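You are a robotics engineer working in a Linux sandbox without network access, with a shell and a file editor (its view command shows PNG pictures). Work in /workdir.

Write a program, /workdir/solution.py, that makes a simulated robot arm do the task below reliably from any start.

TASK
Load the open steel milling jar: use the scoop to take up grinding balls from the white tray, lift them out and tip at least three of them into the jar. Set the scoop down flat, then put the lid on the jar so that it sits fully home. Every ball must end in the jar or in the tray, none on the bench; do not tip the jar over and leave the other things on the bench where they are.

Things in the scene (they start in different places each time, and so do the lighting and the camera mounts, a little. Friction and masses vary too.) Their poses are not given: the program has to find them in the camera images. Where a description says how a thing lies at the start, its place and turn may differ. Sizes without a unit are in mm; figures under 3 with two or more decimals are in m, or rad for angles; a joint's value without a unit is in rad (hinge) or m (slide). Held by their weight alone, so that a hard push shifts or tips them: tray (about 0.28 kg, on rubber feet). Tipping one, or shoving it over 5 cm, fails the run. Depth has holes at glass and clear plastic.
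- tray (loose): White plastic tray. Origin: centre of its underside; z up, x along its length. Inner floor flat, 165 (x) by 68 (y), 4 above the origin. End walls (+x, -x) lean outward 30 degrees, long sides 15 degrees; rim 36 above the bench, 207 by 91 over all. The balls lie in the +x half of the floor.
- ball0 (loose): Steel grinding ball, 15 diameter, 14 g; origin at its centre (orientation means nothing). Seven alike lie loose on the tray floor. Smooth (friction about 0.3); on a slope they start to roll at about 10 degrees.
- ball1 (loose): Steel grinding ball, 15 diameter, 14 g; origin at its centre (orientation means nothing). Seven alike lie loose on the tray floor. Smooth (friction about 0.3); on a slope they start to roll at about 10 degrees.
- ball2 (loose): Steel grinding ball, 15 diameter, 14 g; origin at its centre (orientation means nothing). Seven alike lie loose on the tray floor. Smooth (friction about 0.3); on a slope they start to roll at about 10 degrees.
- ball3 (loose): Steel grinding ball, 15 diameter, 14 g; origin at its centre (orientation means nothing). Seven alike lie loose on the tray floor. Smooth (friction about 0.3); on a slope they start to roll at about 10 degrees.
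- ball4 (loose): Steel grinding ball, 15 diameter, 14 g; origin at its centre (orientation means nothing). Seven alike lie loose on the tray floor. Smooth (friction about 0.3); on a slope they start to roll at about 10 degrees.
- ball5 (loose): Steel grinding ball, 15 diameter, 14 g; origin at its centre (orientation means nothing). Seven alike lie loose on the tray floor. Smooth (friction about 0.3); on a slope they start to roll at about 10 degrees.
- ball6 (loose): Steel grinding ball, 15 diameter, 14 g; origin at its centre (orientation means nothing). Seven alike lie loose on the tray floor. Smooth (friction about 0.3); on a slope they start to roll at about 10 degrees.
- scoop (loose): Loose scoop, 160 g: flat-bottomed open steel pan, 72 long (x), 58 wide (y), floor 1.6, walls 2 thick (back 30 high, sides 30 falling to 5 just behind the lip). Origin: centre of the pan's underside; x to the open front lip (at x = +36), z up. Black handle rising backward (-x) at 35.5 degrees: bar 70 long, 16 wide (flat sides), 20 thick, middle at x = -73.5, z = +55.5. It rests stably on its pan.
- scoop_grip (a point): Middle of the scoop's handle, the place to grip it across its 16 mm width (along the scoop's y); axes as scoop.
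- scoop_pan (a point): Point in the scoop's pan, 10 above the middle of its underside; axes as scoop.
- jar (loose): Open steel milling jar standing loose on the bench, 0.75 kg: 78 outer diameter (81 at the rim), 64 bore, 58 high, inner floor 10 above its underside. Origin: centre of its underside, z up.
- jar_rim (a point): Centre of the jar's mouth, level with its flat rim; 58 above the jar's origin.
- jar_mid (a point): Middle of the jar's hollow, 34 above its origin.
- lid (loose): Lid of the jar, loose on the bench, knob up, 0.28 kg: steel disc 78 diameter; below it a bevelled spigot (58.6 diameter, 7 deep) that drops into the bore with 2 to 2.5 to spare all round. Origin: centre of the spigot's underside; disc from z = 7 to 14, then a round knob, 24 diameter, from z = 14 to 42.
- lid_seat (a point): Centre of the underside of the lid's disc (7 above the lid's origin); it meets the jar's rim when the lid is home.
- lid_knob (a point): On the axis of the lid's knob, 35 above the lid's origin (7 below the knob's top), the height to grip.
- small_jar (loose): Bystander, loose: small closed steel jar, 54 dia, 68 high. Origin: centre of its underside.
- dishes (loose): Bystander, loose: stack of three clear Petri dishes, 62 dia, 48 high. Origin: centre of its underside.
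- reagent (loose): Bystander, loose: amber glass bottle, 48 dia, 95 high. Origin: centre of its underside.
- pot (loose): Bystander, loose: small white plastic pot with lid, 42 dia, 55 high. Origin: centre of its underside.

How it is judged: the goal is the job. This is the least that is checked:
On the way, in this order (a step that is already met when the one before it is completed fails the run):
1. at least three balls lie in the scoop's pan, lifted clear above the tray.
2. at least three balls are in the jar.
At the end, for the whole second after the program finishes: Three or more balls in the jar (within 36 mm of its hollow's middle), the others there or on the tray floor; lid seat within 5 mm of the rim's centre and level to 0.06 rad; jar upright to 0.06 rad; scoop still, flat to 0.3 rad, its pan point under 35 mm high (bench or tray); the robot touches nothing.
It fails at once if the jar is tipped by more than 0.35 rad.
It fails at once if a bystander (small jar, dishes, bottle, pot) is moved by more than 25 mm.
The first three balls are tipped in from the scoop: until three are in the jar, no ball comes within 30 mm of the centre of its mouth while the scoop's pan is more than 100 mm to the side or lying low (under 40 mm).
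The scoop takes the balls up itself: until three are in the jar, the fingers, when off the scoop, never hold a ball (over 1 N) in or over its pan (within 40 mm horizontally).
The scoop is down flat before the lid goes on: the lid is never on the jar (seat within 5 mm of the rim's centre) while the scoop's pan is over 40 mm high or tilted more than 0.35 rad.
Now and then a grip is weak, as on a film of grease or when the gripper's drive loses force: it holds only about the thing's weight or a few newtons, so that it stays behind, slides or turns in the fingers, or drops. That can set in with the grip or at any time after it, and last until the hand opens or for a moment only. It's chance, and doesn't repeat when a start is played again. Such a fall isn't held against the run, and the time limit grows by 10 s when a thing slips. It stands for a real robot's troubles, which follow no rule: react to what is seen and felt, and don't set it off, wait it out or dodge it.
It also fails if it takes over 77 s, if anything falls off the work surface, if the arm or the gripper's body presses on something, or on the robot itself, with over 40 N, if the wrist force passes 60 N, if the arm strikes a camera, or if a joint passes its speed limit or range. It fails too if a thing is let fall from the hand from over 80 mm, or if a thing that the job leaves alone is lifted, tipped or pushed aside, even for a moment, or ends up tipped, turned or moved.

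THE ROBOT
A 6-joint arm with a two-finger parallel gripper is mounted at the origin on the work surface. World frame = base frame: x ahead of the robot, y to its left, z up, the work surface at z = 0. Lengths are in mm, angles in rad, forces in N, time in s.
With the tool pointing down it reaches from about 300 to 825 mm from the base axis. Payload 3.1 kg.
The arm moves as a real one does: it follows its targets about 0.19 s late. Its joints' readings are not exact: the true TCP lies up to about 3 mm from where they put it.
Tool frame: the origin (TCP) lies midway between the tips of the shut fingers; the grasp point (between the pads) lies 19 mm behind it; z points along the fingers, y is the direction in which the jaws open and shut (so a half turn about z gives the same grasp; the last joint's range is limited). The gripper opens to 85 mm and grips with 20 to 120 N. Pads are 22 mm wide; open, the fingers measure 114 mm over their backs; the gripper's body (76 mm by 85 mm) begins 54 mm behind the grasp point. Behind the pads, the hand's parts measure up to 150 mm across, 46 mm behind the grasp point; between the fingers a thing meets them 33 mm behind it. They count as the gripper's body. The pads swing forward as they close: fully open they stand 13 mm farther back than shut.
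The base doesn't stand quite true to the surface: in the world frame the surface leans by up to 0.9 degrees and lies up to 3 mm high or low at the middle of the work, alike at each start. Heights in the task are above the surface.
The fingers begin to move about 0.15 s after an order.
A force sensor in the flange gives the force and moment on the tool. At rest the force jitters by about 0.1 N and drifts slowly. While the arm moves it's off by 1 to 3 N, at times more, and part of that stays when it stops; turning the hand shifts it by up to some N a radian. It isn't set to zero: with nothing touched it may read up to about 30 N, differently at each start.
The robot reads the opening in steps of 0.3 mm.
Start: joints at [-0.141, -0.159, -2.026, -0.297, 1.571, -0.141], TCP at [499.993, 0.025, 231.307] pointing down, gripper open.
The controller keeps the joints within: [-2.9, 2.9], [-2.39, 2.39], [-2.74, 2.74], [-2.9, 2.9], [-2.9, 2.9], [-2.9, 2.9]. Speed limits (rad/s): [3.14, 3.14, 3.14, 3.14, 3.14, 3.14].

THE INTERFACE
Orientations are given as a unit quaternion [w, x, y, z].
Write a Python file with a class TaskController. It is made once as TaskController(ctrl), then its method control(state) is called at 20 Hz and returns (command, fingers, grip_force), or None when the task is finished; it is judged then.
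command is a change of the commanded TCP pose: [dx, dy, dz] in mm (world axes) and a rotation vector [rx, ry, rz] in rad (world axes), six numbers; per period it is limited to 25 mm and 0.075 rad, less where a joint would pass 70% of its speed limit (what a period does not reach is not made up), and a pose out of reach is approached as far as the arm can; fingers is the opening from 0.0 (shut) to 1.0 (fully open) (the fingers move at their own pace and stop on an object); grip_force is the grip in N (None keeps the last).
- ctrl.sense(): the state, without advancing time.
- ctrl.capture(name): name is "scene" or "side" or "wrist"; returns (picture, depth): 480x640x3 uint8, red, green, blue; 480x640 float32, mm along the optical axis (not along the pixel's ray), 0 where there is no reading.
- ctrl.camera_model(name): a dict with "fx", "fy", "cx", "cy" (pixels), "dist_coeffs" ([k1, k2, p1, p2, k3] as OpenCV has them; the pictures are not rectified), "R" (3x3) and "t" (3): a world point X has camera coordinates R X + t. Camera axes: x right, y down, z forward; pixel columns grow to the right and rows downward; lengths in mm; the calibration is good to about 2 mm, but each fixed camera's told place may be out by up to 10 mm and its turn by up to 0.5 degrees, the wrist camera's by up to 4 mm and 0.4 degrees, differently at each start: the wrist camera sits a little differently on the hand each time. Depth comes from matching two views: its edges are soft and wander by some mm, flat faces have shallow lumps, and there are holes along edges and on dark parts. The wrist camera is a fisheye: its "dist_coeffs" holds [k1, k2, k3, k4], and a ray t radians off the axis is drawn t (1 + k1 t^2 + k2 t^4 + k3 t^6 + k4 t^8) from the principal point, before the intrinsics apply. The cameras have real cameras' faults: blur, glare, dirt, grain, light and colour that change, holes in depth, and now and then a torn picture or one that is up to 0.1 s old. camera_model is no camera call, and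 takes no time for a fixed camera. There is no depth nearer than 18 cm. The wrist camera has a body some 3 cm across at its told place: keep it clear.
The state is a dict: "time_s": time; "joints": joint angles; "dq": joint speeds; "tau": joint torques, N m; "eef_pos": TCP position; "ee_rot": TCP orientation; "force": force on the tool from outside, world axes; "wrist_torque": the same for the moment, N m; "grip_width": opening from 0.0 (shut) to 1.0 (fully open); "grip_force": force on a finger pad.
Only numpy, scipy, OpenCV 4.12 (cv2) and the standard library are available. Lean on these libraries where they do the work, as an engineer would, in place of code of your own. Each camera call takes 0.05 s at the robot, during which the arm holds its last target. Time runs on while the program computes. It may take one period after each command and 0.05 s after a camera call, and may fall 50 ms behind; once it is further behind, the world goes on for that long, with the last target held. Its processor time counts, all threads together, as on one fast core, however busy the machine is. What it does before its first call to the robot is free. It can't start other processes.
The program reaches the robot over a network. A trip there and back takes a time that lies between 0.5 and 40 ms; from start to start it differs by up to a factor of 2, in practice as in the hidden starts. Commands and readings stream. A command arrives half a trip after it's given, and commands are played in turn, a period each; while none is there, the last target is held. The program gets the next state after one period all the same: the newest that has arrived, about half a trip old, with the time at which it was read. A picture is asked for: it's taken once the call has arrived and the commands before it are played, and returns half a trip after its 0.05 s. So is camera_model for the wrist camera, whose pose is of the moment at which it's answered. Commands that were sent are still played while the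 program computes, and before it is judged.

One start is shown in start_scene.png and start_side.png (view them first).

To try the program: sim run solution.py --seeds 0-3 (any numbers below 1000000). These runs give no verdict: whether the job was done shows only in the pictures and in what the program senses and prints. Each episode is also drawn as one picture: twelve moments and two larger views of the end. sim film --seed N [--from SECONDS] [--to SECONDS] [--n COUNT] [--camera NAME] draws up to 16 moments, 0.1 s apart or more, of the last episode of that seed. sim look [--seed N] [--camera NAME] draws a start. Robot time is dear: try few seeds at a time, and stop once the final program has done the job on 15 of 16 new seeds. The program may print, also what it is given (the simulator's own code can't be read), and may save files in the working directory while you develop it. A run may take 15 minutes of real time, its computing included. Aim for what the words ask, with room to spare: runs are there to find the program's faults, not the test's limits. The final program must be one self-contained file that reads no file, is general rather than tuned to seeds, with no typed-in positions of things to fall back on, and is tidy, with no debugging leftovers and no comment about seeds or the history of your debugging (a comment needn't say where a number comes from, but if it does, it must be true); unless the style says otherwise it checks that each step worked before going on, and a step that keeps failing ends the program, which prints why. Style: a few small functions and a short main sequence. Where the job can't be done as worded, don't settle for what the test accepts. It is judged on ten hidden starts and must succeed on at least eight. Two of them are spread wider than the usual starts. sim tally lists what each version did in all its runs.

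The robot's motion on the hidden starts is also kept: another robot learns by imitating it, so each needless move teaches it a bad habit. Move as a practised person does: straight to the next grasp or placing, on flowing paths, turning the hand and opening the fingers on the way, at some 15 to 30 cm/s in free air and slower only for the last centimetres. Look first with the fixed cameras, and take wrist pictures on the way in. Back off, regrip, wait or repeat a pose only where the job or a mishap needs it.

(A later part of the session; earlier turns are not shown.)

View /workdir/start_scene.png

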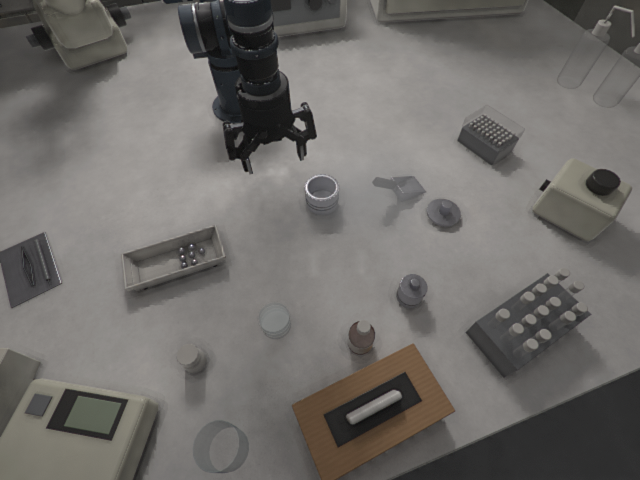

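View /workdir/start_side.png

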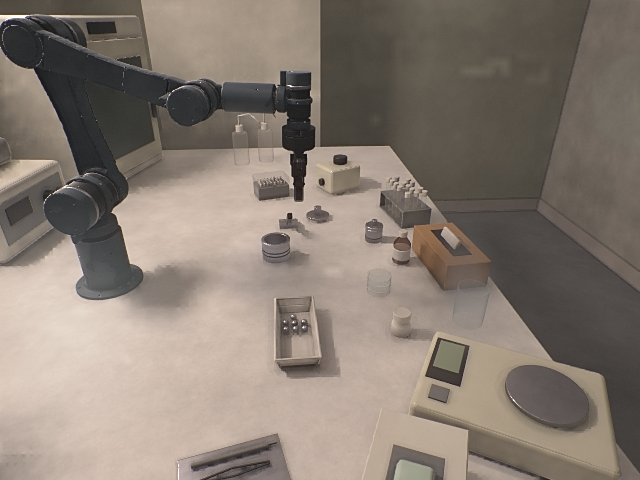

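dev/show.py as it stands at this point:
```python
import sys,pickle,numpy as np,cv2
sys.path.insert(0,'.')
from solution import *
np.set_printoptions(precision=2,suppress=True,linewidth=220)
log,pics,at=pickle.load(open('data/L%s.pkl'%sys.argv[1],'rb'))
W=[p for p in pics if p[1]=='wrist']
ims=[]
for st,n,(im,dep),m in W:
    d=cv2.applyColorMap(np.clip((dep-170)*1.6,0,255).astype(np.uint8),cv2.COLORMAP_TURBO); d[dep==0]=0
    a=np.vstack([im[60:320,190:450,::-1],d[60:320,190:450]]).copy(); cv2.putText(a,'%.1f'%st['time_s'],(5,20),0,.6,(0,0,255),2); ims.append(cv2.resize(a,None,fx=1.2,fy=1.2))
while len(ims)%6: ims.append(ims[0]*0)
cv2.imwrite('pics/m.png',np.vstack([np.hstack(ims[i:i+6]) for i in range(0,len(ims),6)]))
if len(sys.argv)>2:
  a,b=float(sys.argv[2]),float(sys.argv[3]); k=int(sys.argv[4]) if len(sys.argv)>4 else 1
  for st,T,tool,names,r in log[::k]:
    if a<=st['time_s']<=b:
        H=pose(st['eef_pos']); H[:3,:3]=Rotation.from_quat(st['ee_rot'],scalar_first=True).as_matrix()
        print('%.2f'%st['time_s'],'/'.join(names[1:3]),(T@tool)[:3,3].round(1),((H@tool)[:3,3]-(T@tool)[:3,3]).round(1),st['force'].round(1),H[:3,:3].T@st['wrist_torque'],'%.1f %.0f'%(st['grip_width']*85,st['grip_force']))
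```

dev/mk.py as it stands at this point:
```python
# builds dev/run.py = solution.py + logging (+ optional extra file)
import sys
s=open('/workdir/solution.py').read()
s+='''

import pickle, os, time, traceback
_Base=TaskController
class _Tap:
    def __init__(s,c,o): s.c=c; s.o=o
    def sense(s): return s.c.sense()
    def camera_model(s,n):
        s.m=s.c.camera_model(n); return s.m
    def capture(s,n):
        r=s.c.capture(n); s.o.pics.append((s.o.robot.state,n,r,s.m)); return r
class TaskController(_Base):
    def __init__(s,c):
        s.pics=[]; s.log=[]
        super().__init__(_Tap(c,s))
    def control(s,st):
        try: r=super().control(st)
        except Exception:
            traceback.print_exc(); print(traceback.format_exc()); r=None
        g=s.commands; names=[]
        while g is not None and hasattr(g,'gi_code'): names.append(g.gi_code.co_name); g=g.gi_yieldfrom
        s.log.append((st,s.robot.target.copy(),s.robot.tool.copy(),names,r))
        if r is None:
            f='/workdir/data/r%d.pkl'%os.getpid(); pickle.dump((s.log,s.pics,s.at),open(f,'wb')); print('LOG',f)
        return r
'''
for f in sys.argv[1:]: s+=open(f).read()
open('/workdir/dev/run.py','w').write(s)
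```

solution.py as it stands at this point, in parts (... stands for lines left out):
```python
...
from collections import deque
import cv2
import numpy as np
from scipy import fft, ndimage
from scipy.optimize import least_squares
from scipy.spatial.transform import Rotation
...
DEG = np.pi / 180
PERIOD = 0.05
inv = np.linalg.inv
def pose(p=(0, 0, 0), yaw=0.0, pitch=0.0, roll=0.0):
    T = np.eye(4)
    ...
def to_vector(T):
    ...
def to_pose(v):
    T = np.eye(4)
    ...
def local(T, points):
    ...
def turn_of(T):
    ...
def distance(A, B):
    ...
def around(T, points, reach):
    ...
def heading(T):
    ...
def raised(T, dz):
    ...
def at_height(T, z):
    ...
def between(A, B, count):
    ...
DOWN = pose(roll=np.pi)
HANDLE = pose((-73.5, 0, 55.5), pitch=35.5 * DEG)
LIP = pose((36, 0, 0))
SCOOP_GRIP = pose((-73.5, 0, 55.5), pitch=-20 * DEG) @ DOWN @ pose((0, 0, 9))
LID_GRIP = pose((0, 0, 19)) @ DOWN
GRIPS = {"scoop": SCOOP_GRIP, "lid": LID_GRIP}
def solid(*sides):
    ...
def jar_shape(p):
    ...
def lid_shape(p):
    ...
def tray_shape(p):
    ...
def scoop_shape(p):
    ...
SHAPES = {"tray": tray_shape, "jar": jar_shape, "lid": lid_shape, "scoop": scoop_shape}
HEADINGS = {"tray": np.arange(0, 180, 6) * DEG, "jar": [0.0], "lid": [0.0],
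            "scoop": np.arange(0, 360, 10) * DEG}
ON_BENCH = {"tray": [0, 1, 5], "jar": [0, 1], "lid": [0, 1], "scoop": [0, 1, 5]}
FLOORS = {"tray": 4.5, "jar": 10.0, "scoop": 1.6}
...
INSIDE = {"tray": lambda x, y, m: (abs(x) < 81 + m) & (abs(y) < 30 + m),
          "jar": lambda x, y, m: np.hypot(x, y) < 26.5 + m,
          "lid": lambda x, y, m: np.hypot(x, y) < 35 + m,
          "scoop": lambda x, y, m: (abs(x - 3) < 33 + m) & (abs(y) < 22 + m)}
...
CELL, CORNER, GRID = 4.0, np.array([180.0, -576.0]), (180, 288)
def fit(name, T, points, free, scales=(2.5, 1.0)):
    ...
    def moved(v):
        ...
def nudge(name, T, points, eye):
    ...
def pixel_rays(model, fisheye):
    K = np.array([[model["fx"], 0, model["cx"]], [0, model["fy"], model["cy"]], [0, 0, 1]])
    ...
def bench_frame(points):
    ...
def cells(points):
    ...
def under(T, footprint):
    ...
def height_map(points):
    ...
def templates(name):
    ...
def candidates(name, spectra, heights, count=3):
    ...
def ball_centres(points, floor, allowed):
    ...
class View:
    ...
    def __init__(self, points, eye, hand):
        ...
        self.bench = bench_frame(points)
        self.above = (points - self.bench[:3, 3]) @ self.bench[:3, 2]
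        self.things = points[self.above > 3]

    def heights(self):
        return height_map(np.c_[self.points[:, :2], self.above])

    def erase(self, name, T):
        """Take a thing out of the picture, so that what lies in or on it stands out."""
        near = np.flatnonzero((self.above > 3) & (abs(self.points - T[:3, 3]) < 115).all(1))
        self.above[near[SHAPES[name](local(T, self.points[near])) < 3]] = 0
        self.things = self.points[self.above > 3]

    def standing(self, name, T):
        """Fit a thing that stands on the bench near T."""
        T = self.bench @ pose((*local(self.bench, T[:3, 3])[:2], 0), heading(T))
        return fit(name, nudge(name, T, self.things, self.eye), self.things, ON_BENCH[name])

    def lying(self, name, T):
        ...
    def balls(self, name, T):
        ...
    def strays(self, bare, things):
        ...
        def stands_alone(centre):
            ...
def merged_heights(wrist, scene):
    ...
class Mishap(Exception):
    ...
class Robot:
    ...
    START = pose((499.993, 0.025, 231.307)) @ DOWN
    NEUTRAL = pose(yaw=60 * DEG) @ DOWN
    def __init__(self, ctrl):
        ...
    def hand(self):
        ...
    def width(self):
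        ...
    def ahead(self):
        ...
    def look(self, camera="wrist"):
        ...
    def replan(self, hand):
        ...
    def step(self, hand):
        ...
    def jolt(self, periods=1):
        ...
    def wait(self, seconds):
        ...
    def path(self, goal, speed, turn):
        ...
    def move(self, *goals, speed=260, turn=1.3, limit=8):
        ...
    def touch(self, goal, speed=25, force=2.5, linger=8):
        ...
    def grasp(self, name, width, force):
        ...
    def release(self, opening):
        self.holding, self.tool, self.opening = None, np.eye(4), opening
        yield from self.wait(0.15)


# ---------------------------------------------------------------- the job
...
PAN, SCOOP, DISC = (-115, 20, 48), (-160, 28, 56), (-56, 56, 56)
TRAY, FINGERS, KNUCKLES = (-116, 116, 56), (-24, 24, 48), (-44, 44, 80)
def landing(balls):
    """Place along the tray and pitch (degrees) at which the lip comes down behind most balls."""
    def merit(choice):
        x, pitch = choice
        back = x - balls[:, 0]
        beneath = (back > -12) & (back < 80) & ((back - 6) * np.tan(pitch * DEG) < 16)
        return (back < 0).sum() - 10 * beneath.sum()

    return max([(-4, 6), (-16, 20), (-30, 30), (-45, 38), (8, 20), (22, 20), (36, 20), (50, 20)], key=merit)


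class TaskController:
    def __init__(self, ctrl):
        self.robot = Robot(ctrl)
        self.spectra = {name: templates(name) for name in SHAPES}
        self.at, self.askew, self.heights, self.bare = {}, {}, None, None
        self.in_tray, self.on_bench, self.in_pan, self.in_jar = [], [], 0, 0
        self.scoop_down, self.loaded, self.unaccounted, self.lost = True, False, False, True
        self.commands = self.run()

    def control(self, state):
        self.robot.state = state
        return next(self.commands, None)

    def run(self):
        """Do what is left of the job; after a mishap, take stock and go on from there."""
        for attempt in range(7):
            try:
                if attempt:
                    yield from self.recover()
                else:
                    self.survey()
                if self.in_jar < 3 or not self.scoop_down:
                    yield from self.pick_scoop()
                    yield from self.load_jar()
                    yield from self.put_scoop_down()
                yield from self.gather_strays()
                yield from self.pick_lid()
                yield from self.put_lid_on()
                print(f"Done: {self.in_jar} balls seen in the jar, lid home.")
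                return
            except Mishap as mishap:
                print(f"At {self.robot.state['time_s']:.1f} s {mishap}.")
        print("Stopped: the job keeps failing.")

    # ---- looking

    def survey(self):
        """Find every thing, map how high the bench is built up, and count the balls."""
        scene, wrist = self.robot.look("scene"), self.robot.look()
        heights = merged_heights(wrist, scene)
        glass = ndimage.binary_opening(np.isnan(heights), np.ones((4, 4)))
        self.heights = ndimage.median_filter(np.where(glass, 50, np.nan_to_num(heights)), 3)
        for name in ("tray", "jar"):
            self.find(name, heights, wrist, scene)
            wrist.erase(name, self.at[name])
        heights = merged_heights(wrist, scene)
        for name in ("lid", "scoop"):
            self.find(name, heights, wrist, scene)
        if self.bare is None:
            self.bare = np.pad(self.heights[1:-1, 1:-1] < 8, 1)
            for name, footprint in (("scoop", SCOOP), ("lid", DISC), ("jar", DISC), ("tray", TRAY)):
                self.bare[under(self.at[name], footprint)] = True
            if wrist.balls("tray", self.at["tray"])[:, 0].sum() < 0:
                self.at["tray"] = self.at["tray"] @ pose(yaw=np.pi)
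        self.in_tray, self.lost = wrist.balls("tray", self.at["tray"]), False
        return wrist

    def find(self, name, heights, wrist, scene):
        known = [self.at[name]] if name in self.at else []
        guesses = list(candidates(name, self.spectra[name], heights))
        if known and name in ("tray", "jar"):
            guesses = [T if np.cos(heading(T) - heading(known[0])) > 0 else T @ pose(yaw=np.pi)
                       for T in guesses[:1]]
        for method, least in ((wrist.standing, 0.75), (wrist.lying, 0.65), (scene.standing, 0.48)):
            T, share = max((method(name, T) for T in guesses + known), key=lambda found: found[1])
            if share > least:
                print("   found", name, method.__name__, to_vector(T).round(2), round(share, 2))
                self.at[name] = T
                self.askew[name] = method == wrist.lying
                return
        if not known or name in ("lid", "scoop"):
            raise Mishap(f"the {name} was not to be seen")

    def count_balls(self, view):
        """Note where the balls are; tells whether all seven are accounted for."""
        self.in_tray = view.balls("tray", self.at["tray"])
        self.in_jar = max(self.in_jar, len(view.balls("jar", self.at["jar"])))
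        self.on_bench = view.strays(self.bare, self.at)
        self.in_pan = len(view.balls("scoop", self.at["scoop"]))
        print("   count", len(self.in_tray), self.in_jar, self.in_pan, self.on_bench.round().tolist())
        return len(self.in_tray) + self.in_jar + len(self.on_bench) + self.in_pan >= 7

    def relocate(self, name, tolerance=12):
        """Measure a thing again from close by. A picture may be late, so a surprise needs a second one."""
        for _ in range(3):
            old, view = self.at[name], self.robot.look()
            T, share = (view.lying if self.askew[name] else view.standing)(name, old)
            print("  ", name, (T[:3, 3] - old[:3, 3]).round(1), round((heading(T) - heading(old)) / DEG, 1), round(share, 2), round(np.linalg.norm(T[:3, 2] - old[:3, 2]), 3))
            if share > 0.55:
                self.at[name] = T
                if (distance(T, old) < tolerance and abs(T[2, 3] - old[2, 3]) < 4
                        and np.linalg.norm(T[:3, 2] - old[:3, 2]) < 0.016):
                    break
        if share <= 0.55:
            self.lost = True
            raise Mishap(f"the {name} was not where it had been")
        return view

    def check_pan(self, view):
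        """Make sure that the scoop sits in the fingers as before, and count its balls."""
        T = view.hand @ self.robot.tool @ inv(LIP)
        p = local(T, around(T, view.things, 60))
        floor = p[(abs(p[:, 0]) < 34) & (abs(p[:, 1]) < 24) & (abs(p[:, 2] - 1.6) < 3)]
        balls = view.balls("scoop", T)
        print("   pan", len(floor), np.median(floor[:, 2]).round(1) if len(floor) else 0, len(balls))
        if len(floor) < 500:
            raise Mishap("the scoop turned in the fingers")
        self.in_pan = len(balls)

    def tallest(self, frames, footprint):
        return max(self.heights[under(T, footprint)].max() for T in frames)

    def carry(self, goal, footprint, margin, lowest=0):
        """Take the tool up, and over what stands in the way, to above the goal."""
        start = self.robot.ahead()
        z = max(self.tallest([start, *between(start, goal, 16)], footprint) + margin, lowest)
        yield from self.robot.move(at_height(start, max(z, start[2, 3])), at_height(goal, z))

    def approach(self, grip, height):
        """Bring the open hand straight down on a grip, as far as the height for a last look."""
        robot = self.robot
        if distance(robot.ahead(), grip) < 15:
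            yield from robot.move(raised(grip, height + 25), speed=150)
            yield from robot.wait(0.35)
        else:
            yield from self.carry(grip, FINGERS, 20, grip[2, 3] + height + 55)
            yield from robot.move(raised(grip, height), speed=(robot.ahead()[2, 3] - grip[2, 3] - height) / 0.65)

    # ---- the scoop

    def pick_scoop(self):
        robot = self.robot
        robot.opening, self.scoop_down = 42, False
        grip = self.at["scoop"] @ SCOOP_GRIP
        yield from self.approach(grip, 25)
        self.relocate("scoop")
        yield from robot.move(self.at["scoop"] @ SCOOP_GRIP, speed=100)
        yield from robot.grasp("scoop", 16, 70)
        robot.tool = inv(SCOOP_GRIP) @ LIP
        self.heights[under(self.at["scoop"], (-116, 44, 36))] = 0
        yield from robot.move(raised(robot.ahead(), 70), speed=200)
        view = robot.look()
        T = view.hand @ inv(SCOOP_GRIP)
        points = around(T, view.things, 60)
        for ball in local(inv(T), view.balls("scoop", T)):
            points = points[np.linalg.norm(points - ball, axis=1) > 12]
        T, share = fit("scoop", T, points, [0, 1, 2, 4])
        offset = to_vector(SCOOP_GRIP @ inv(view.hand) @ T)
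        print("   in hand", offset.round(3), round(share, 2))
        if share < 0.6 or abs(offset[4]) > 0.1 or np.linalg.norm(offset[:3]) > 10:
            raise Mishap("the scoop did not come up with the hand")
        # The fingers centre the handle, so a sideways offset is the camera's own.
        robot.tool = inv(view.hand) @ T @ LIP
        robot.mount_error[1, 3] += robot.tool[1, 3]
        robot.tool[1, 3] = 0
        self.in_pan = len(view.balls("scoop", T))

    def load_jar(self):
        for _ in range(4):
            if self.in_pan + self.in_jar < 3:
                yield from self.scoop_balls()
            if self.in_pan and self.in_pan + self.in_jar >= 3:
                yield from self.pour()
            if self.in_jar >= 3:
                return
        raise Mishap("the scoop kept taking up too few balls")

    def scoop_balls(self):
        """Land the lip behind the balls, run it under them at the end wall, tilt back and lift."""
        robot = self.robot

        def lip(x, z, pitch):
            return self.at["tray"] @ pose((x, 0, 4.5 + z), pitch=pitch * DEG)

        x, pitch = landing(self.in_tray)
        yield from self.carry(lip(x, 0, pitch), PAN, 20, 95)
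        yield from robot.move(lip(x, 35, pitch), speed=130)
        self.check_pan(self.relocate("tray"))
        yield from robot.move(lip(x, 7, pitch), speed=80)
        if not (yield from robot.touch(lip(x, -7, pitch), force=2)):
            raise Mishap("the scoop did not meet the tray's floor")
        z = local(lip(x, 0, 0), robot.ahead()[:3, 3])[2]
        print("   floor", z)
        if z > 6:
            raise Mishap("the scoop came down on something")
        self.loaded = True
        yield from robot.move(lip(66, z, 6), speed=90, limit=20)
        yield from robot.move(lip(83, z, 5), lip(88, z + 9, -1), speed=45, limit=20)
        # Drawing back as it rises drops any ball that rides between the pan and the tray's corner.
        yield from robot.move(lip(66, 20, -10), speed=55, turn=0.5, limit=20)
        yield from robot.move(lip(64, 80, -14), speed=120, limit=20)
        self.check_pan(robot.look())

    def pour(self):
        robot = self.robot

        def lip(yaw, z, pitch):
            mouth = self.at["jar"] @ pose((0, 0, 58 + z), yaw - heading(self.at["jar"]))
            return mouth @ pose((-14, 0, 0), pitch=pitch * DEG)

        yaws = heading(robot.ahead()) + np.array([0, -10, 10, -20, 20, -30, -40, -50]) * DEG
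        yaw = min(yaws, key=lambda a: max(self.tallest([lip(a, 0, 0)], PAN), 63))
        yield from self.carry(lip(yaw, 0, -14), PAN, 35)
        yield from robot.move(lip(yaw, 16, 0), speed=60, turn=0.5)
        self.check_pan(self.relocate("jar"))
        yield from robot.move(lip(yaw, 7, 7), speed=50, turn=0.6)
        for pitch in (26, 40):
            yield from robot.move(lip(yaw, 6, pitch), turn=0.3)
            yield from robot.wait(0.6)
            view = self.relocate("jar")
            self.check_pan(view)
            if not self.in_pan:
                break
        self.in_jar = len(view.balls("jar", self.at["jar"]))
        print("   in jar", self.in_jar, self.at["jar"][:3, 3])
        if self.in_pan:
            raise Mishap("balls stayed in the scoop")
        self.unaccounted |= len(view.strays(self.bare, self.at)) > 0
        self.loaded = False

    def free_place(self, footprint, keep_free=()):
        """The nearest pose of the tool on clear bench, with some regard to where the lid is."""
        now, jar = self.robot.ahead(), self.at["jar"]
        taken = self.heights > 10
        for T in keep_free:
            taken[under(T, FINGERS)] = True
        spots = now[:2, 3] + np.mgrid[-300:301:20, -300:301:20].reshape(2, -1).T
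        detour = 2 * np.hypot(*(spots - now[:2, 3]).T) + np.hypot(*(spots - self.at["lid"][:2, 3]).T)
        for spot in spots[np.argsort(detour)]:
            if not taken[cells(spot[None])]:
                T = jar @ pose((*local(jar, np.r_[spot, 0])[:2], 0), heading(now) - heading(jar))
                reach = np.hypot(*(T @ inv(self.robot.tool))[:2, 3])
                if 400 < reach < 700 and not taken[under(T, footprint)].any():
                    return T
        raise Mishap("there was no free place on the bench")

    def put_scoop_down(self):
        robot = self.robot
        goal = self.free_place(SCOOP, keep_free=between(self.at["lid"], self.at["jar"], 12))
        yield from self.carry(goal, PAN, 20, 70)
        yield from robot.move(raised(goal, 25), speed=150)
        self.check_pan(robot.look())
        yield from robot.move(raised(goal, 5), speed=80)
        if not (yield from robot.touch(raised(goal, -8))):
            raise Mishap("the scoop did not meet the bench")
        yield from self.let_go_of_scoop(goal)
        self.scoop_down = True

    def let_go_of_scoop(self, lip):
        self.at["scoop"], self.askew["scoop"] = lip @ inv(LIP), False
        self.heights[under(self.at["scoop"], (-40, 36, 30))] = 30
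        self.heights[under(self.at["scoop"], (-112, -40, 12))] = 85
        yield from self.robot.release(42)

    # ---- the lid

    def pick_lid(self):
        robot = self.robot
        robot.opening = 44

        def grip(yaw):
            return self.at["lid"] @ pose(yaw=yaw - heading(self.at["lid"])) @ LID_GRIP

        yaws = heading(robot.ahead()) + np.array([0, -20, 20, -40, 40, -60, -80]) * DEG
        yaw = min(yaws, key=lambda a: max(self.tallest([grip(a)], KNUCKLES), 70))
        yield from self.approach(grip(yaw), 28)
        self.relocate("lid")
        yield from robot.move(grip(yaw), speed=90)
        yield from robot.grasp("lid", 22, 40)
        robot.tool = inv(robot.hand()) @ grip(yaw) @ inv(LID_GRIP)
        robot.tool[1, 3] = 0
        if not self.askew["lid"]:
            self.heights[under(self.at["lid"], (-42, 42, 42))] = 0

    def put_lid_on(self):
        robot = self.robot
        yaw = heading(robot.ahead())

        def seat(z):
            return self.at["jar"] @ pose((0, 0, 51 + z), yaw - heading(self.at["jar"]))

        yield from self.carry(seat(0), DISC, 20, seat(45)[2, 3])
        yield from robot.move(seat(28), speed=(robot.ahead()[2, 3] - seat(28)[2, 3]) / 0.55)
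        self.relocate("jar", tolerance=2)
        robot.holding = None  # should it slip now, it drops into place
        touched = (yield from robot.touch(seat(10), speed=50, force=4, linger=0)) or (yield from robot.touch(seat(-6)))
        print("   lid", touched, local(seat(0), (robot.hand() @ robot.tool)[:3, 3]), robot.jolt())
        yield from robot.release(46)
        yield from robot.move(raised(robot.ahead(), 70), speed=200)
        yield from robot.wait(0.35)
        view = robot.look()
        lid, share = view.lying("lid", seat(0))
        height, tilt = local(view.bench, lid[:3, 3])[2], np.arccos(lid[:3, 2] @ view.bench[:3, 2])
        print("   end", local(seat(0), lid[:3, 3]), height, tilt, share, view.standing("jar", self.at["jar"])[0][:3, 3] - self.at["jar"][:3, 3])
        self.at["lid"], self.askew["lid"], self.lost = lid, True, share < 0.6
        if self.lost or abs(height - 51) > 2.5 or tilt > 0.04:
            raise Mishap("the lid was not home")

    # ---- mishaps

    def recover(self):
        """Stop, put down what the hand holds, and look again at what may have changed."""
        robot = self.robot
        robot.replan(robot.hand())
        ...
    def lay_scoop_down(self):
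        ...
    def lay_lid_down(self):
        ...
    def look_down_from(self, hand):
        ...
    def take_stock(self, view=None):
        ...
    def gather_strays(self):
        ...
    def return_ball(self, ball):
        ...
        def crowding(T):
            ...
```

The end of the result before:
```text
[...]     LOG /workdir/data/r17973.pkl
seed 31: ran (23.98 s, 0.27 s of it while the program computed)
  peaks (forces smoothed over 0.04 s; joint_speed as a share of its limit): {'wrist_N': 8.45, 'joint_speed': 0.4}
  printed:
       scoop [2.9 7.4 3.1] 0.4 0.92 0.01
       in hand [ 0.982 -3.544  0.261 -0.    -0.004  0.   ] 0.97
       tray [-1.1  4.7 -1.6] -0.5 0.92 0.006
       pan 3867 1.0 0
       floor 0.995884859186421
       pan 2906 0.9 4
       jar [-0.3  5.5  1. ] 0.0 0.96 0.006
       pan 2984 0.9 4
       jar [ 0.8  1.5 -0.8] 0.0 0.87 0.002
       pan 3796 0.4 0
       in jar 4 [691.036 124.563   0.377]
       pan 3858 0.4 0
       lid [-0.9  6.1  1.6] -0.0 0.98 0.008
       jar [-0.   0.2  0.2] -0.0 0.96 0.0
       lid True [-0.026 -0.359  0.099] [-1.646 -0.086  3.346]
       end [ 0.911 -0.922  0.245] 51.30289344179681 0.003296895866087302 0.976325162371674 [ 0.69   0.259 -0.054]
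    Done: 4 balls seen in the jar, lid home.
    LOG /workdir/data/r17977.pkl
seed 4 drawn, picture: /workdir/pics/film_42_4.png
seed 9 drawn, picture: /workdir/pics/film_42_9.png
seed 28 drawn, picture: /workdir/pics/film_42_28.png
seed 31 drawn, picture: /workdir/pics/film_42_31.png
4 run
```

```bash
cd /workdir; python3 dev/show.py 9 15.6 16.6 1; python3 dev/show.py 4 31.2 32.4 1; sim film --seed 9 --from 14.5 --to 17 --n 12 --camera scene
```

View /workdir/pics/m.png

View /workdir/pics/film_42_4.png

```text
15.61 put_scoop_down/touch [504.8  62.7  12.1] [ 0.2 -0.5 18.5] [-6.3  0.4 -5.9] [-0.08 -0.39  0.08] 14.5 76
15.66 put_scoop_down/touch [504.8  62.7   9.6] [ 0.2 -0.4 16.4] [-5.8  1.  -5.9] [-0.09 -0.38  0.07] 14.5 76
15.71 put_scoop_down/touch [504.8  62.7   7.5] [ 0.1 -0.3 14.4] [-5.9  0.3 -6.4] [-0.08 -0.39  0.08] 14.5 76
15.76 put_scoop_down/touch [504.8  62.7   5.7] [ 0.1 -0.2 12.5] [-6.4  0.3 -5.8] [-0.08 -0.4   0.08] 14.5 76
15.81 put_scoop_down/touch [504.8  62.7   4.3] [ 0.1 -0.2 10.8] [-6.2  0.2 -6. ] [-0.08 -0.39  0.08] 14.5 76
15.86 put_scoop_down/touch [504.8  62.7   3.1] [ 0.1 -0.1  9.1] [-5.9  0.6 -5.9] [-0.09 -0.39  0.08] 14.5 76
15.91 put_scoop_down/touch [504.8  62.7   1.9] [ 0.  -0.1  7.9] [-6.   0.  -6.3] [-0.09 -0.39  0.07] 14.5 76
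15.96 put_scoop_down/touch [504.8  62.7   0.7] [ 0.  -0.1  6.9] [-5.8  0.5 -6. ] [-0.08 -0.39  0.08] 14.5 76
16.01 put_scoop_down/touch [504.8  62.7  -0.5] [ 0.  -0.1  6.4] [-6.4  0.1 -5.9] [-0.08 -0.39  0.08] 14.5 76
16.06 put_scoop_down/touch [504.8  62.7  -1.7] [ 0.2 -0.   6.2] [-6.8 -0.2 -3.5] [0.05 0.01 0.08] 14.5 76
16.11 put_scoop_down/let_go_of_scoop [519.4 -43.6  52.1] [ 1.1  0.2 -0.8] [-7.3  0.5  0.8] [0.37 0.48 0.11] 14.5 77
16.16 put_scoop_down/let_go_of_scoop [519.4 -43.6  52.1] [ 2.3  0.8 -0.9] [-7.9 -0.9  5. ] [0.55 0.59 0.13] 14.5 77
16.21 put_scoop_down/let_go_of_scoop [519.4 -43.6  52.1] [ 2.6  1.1 -0.9] [-7.7 -0.2  4.3] [0.48 0.68 0.15] 14.5 78
16.26 pick_lid/approach [519.4 -43.6  53.6] [ 2.6  1.1 -2.4] [-7.  -0.2  4.5] [0.34 0.66 0.15] 14.5 77
16.31 recover/release [520.6 -43.4  49.7] [ 0. -0.  0.] [-6.5  1.3 -5.2] [-0.06 -0.12  0.08] 20.5 0
16.36 recover/release [520.6 -43.4  49.7] [-0.7 -0.1 -0.4] [-6.4 -1.5 -4.9] [-0.01 -0.31  0.08] 27.9 0
16.41 recover/release [520.6 -43.4  49.7] [-0.8 -0.  -0.2] [-6.4 -0.5 -4.3] [-0.04 -0.24  0.08] 35.3 0
16.46 recover/look_down_from [520.6 -43.4  51.5] [-1.   0.1 -2.3] [-6.5  0.4 -4.9] [-0.04 -0.18  0.08] 42.7 0
16.51 recover/look_down_from [520.6 -43.4  55.2] [-0.8  0.  -5.7] [-6.   0.3 -4.1] [-0.1  -0.16  0.08] 43.9 0
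16.56 recover/look_down_from [520.6 -43.4  60.8] [ -1.    0.1 -11.5] [-6.2  0.1 -5.1] [-0.07 -0.16  0.07] 43.9 0
31.21 put_lid_on/touch [451.9  50.3  60.5] [-0.1 -0.9  9.6] [-4.3 -1.8 -4.9] [ 0.15 -0.04  0.05] 21.9 42
31.26 put_lid_on/touch [452.   50.3  58.8] [-0.2 -0.8  9.2] [-4.3 -2.3 -4.9] [ 0.14 -0.05  0.05] 21.9 42
31.31 put_lid_on/touch [452.   50.3  57.1] [-0.2 -0.8  8.7] [-4.6 -2.3 -4.6] [ 0.15 -0.05  0.05] 21.9 42
31.36 put_lid_on/touch [452.1  50.3  55.6] [-0.1 -0.8  8.1] [-4.5 -2.2 -4.8] [ 0.15 -0.06  0.06] 21.9 42
31.41 put_lid_on/touch [452.1  50.3  54.2] [-0.1 -0.8  7.5] [-4.4 -2.1 -4.9] [ 0.15 -0.06  0.06] 21.9 42
31.46 put_lid_on/touch [452.1  50.3  53. ] [-0.1 -0.7  6.9] [-4.8 -2.  -4.9] [ 0.15 -0.06  0.05] 21.9 42
31.51 put_lid_on/touch [452.1  50.3  51.8] [-0.  -0.7  6.5] [-4.9 -2.2 -4.7] [ 0.16 -0.06  0.06] 21.9 42
31.56 put_lid_on/touch [452.1  50.3  50.5] [ 0.  -0.7  6.1] [-4.9 -2.3 -5. ] [ 0.15 -0.06  0.06] 21.9 42
31.61 put_lid_on/touch [452.1  50.2  49.3] [ 0.  -0.5  5.9] [-4.5 -2.  -5. ] [ 0.15 -0.05  0.05] 21.9 42
31.66 put_lid_on/touch [452.1  50.2  48.1] [ 0.  -0.3  5.8] [-4.9 -1.9 -4.7] [ 0.15 -0.06  0.06] 21.9 42
31.71 put_lid_on/touch [452.1  50.2  46.8] [ 0.  -0.2  5.7] [-4.6 -1.8 -4.8] [ 0.15 -0.05  0.05] 21.9 42
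31.76 put_lid_on/touch [452.1  50.2  45.6] [ 0.  -0.1  5.7] [-4.5 -1.7 -5.1] [ 0.15 -0.05  0.05] 21.9 42
31.81 put_lid_on/touch [452.1  50.2  44.6] [ 0.  -0.1  5.5] [-4.8 -1.7 -5.1] [ 0.16 -0.05  0.06] 21.9 42
31.86 put_lid_on/touch [452.1  50.2  43.7] [ 0.  -0.   5.1] [-4.3 -2.2 -5.2] [ 0.15 -0.05  0.06] 21.9 42
31.91 put_lid_on/release [452.2  51.4  68.7] [ 0.4  0.  -0.8] [-5.1 -2.3 -2.1] [ 0.33 -0.08  0.06] 21.9 42
31.96 put_lid_on/release [452.2  51.4  68.7] [ 1.3  0.  -0.8] [-6.8 -2.   5.9] [ 0.87 -0.16  0.05] 21.9 43
32.01 put_lid_on/release [452.2  51.4  68.7] [ 1.6 -0.  -0.8] [-6.5 -2.1  5.3] [ 0.72 -0.14  0.05] 21.9 43
32.06 put_lid_on/move [452.2  51.4  70.1] [ 1.6 -0.  -2.3] [-6.8 -2.   5.9] [ 0.76 -0.13  0.05] 21.9 43
32.11 recover/release [453.1  51.4  67. ] [-0. -0.  0.] [-5.3 -2.6 -3.3] [ 0.18 -0.08  0.06] 27.9 0
32.16 recover/release [453.1  51.4  67. ] [-0.4  0.1 -0.1] [-4.5 -2.  -2.7] [ 0.14 -0.06  0.06] 35.0 0
32.21 recover/release [453.1  51.4  67. ] [-0.6  0.1 -0. ] [-4.5 -1.8 -2.2] [ 0.15 -0.04  0.06] 42.4 0
32.26 recover/look_down_from [453.1  51.4  68.7] [-0.6  0.  -1.8] [-4.8 -2.4 -2.8] [ 0.16 -0.07  0.06] 46.0 0
32.31 recover/look_down_from [453.1  51.4  72.2] [-0.6  0.1 -5.2] [-4.7 -2.  -2.7] [ 0.16 -0.05  0.06] 44.2 0
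32.36 recover/look_down_from [453.1  51.4  77.4] [ -0.7   0.1 -10.5] [-4.6 -1.9 -3.2] [ 0.17 -0.05  0.06] 43.9 0
picture: /workdir/pics/part_1_9.png
```

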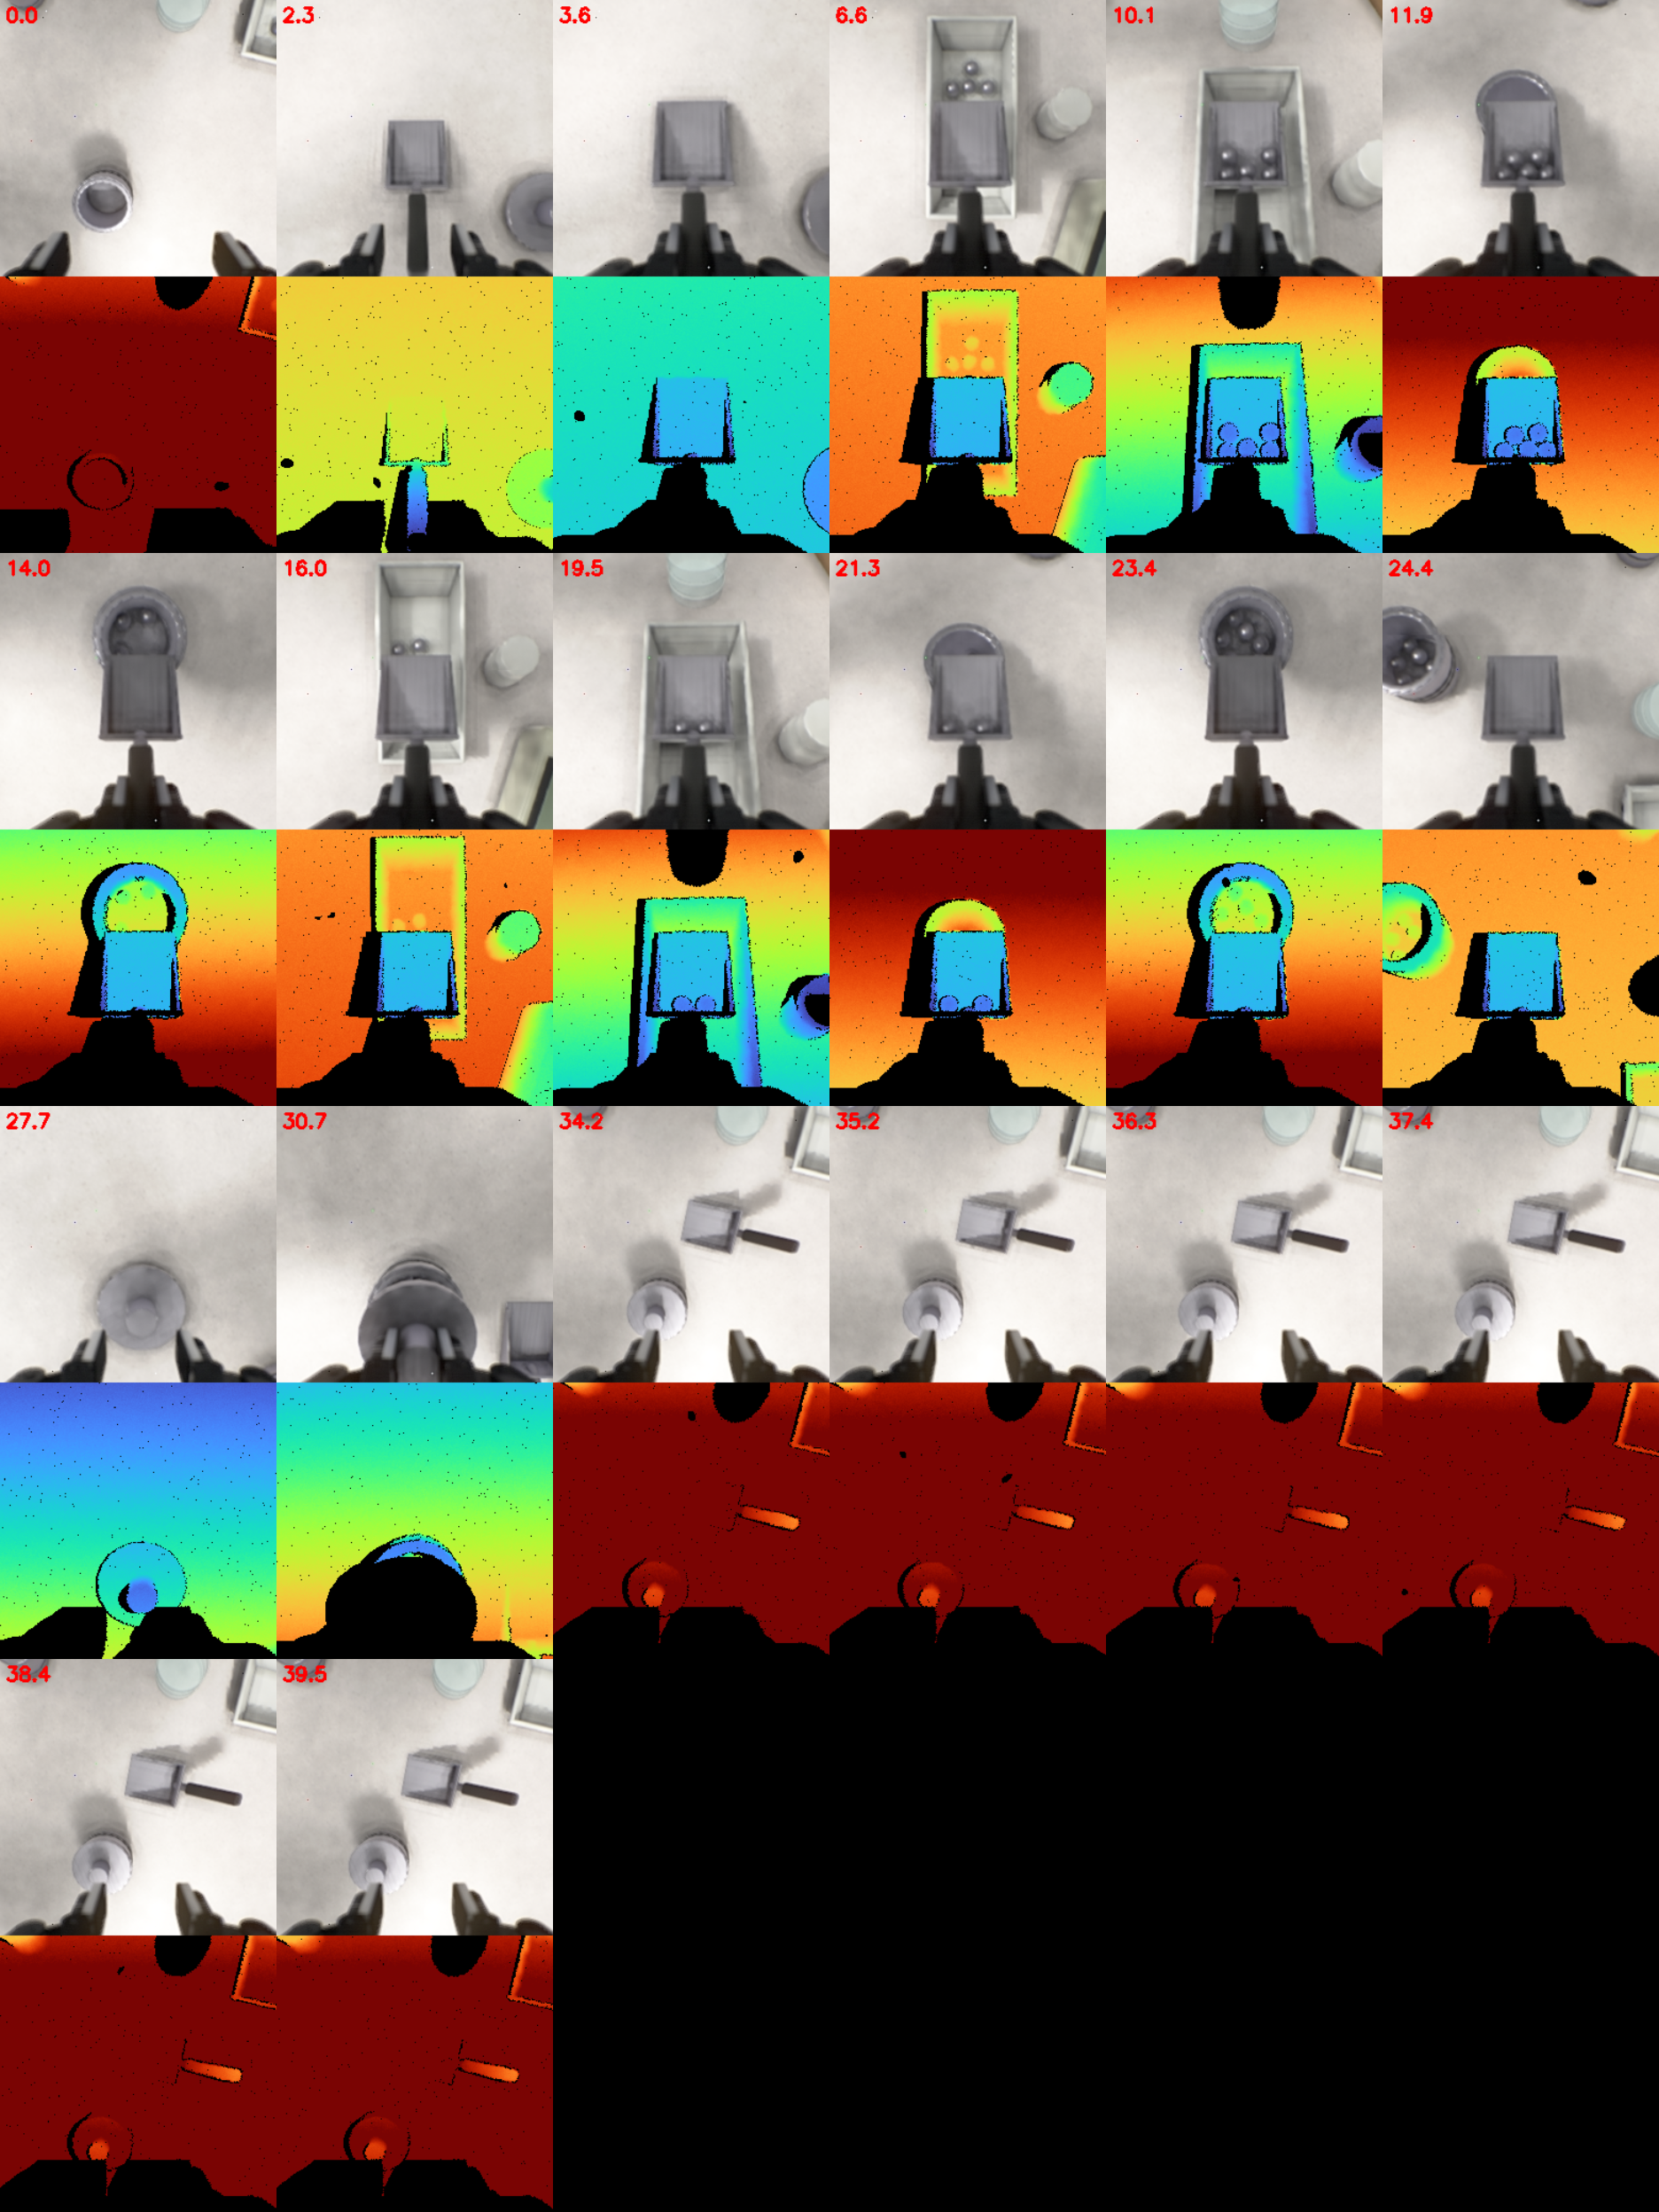

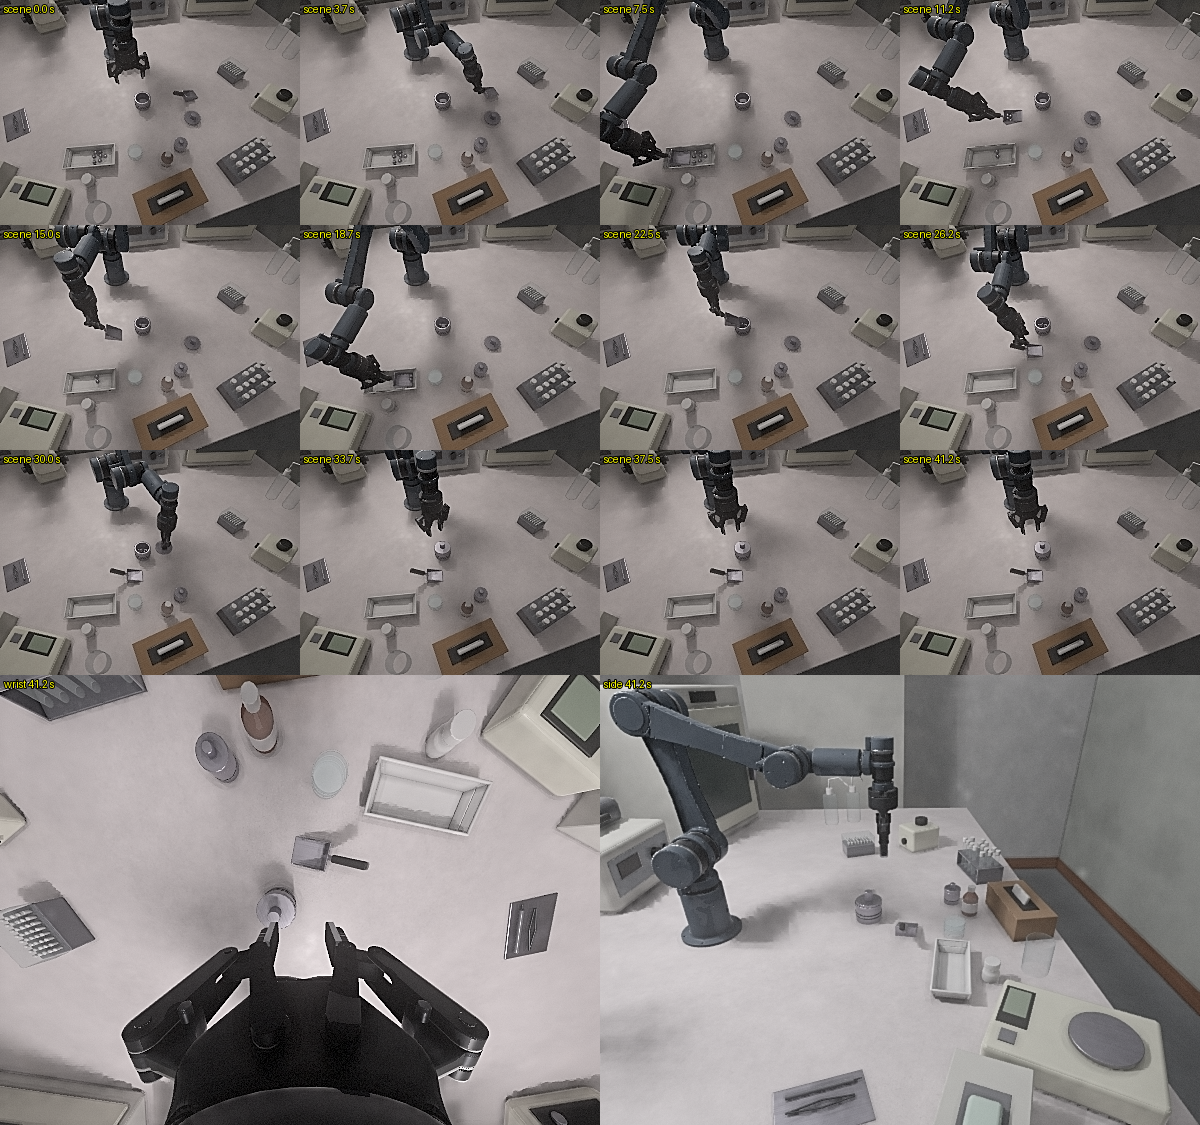

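```bash
cd /workdir; python3 - <<'E'
s=open('solution.py').read()
def rep(a,b):
    global s
    assert s.count(a)==1,(s.count(a),a); s=s.replace(a,b)
def sect(a,b,new):
    global s
    i=s.index(a); j=s.index(b,i) if b else len(s); s=s[:i]+new+s[j:]
rep('''        yield from self.wait(0.15)

''','''        yield from self.wait(0.15)
        self.forces.clear()

''')
sect("    def find(","    def count_balls(",'''    def find(self, name, heights, wrist, scene):
        """Tray and jar stay upright and about where they were; scoop and lid may have fallen."""
        if name in self.at and name in ("tray", "jar"):
            T, share = wrist.standing(name, self.at[name])
            if share > 0.75:
                self.at[name] = T
            return
        guesses = list(candidates(name, self.spectra[name], heights))
        if name in self.at:
            guesses += [self.at[name]] + [self.at["jar"] @ SEAT] * (name == "lid")
        for method, least in ((wrist.standing, 0.75), (wrist.lying, 0.65), (scene.standing, 0.48)):
            T, share = max((method(name, T) for T in guesses), key=lambda found: found[1])
            if share > least:
                print("   found", name, method.__name__, to_vector(T).round(2), round(share, 2))
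                self.at[name], self.askew[name] = T, method == wrist.lying
                return
        raise Mishap(f"the {name} was not to be seen")

    def lid_is_home(self):
        lid = inv(self.at["jar"] @ SEAT) @ self.at["lid"]
        return np.hypot(*lid[:2, 3]) < 8 and abs(lid[2, 3]) < 2.5 and lid[2, 2] > np.cos(0.04)

''')
rep("GRIPS = {","SEAT = pose((0, 0, 51))\nGRIPS = {")
rep('''                yield from self.pick_lid()
                yield from self.put_lid_on()
                print(f"Done: {self.in_jar} balls seen in the jar, lid home.")''','''                if not self.lid_is_home():
                    yield from self.pick_lid()
                    yield from self.put_lid_on()
                print(f"Done: at least {self.in_jar} balls are in the jar and the lid is home.")''')
sect('''        lid, share = view.lying("lid", seat(0))''',"    # ---- mishaps",'''        self.at["jar"] = view.on_bench(self.at["jar"])
        self.at["lid"], share = view.lying("lid", seat(0))
        self.askew["lid"], self.lost = True, share < 0.6
        print("   end", to_vector(inv(seat(0)) @ self.at["lid"]), share)
        if self.lost or not self.lid_is_home():
            raise Mishap("the lid was not home")

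''')
rep('''        T = self.bench @ pose((*local(self.bench, T[:3, 3])[:2], 0), heading(T))
        return fit(name, nudge(name, T, self.things, self.eye), self.things, ON_BENCH[name])''','''        return fit(name, nudge(name, self.on_bench(T), self.things, self.eye), self.things, ON_BENCH[name])''')
rep("    def erase(",'''    def on_bench(self, T):
        return self.bench @ pose((*local(self.bench, T[:3, 3])[:2], 0), heading(T))

    def erase(''')
rep('''        yield from robot.move(lip(yaw, 7, 7), speed=50, turn=0.6)
''','''        load = self.in_pan
        yield from robot.move(lip(yaw, 7, 7), speed=50, turn=0.6)
''')
sect('''        self.in_jar = len(view.balls("jar", self.at["jar"]))
        print''',"    def free_place(",'''        if self.in_pan:
            raise Mishap("balls stayed in the scoop")
        # The pan and the jar's wall hide some balls: what left the pan and is not on the bench is in.
        seen, self.on_bench = len(view.balls("jar", self.at["jar"])), view.strays(self.bare, self.at)
        self.in_jar = max(seen, self.in_jar + load - len(self.on_bench)) if seen else self.in_jar
        self.unaccounted |= len(self.on_bench) > 0
        self.loaded = False
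        print("   in jar", seen, self.in_jar, self.on_bench)

''')
open('solution.py','w').write(s)
E
cat > dev/inj.sh <<'E'
#!/bin/bash
# usage: inj.sh tag seed "phase words" periods opening_mm [duration]
cd /workdir
cat > dev/i_$1.txt <<F

_Logged=TaskController
class TaskController(_Logged):
    n=0; done=False
    def control(s,st):
        r=super().control(st)
        if r is None or s.done: return r
        if s.n>=$4:
            if s.n==$4: print('INJECT at',st['time_s'])
            s.n+=1
            if s.robot.opening>0 or s.n>$4+${6:-9999}: s.done=True; return r
            return r[0],$5/85,r[2]
        if all(w in s.log[-1][3] for w in "$3".split()): s.n+=1
        return r
F
flock data/lock -c "python3 dev/mk.py dev/i_$1.txt; cp dev/run.py dev/run_$1.py"
sim run dev/run_$1.py --seeds $2 > data/o_$1.txt; mv $(awk '/LOG/{print $2}' data/o_$1.txt) data/L$2.pkl
E
chmod +x dev/inj.sh
dev/inj.sh a 10 "pour carry" 14 15.8 & dev/inj.sh b 11 "pour carry" 14 22 8 & dev/inj.sh c 13 "scoop_balls carry" 16 22 8 & dev/inj.sh d 15 "put_lid_on carry" 22 30 8 & wait; cat data/o_[abcd].txt
```

```text
dev/inj.sh: line 20: flock: command not found
dev/inj.sh: line 20: flock: command not found
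dev/inj.sh: line 20: flock: command not found
dev/inj.sh: line 20: flock: command not found
sim: FileNotFoundError: [Errno 2] No such file or directory: 'dev/run_d.py'
sim: FileNotFoundError: [Errno 2] No such file or directory: 'dev/run_a.py'
sim: FileNotFoundError: [Errno 2] No such file or directory: 'dev/run_c.py'
sim: FileNotFoundError: [Errno 2] No such file or directory: 'dev/run_b.py'
mv: missing destination file operand after 'data/L11.pkl'
Try 'mv --help' for more information.
mv: missing destination file operand after 'data/L15.pkl'
Try 'mv --help' for more information.
mv: missing destination file operand after 'data/L13.pkl'
Try 'mv --help' for more information.
mv: missing destination file operand after 'data/L10.pkl'
Try 'mv --help' for more information.
```

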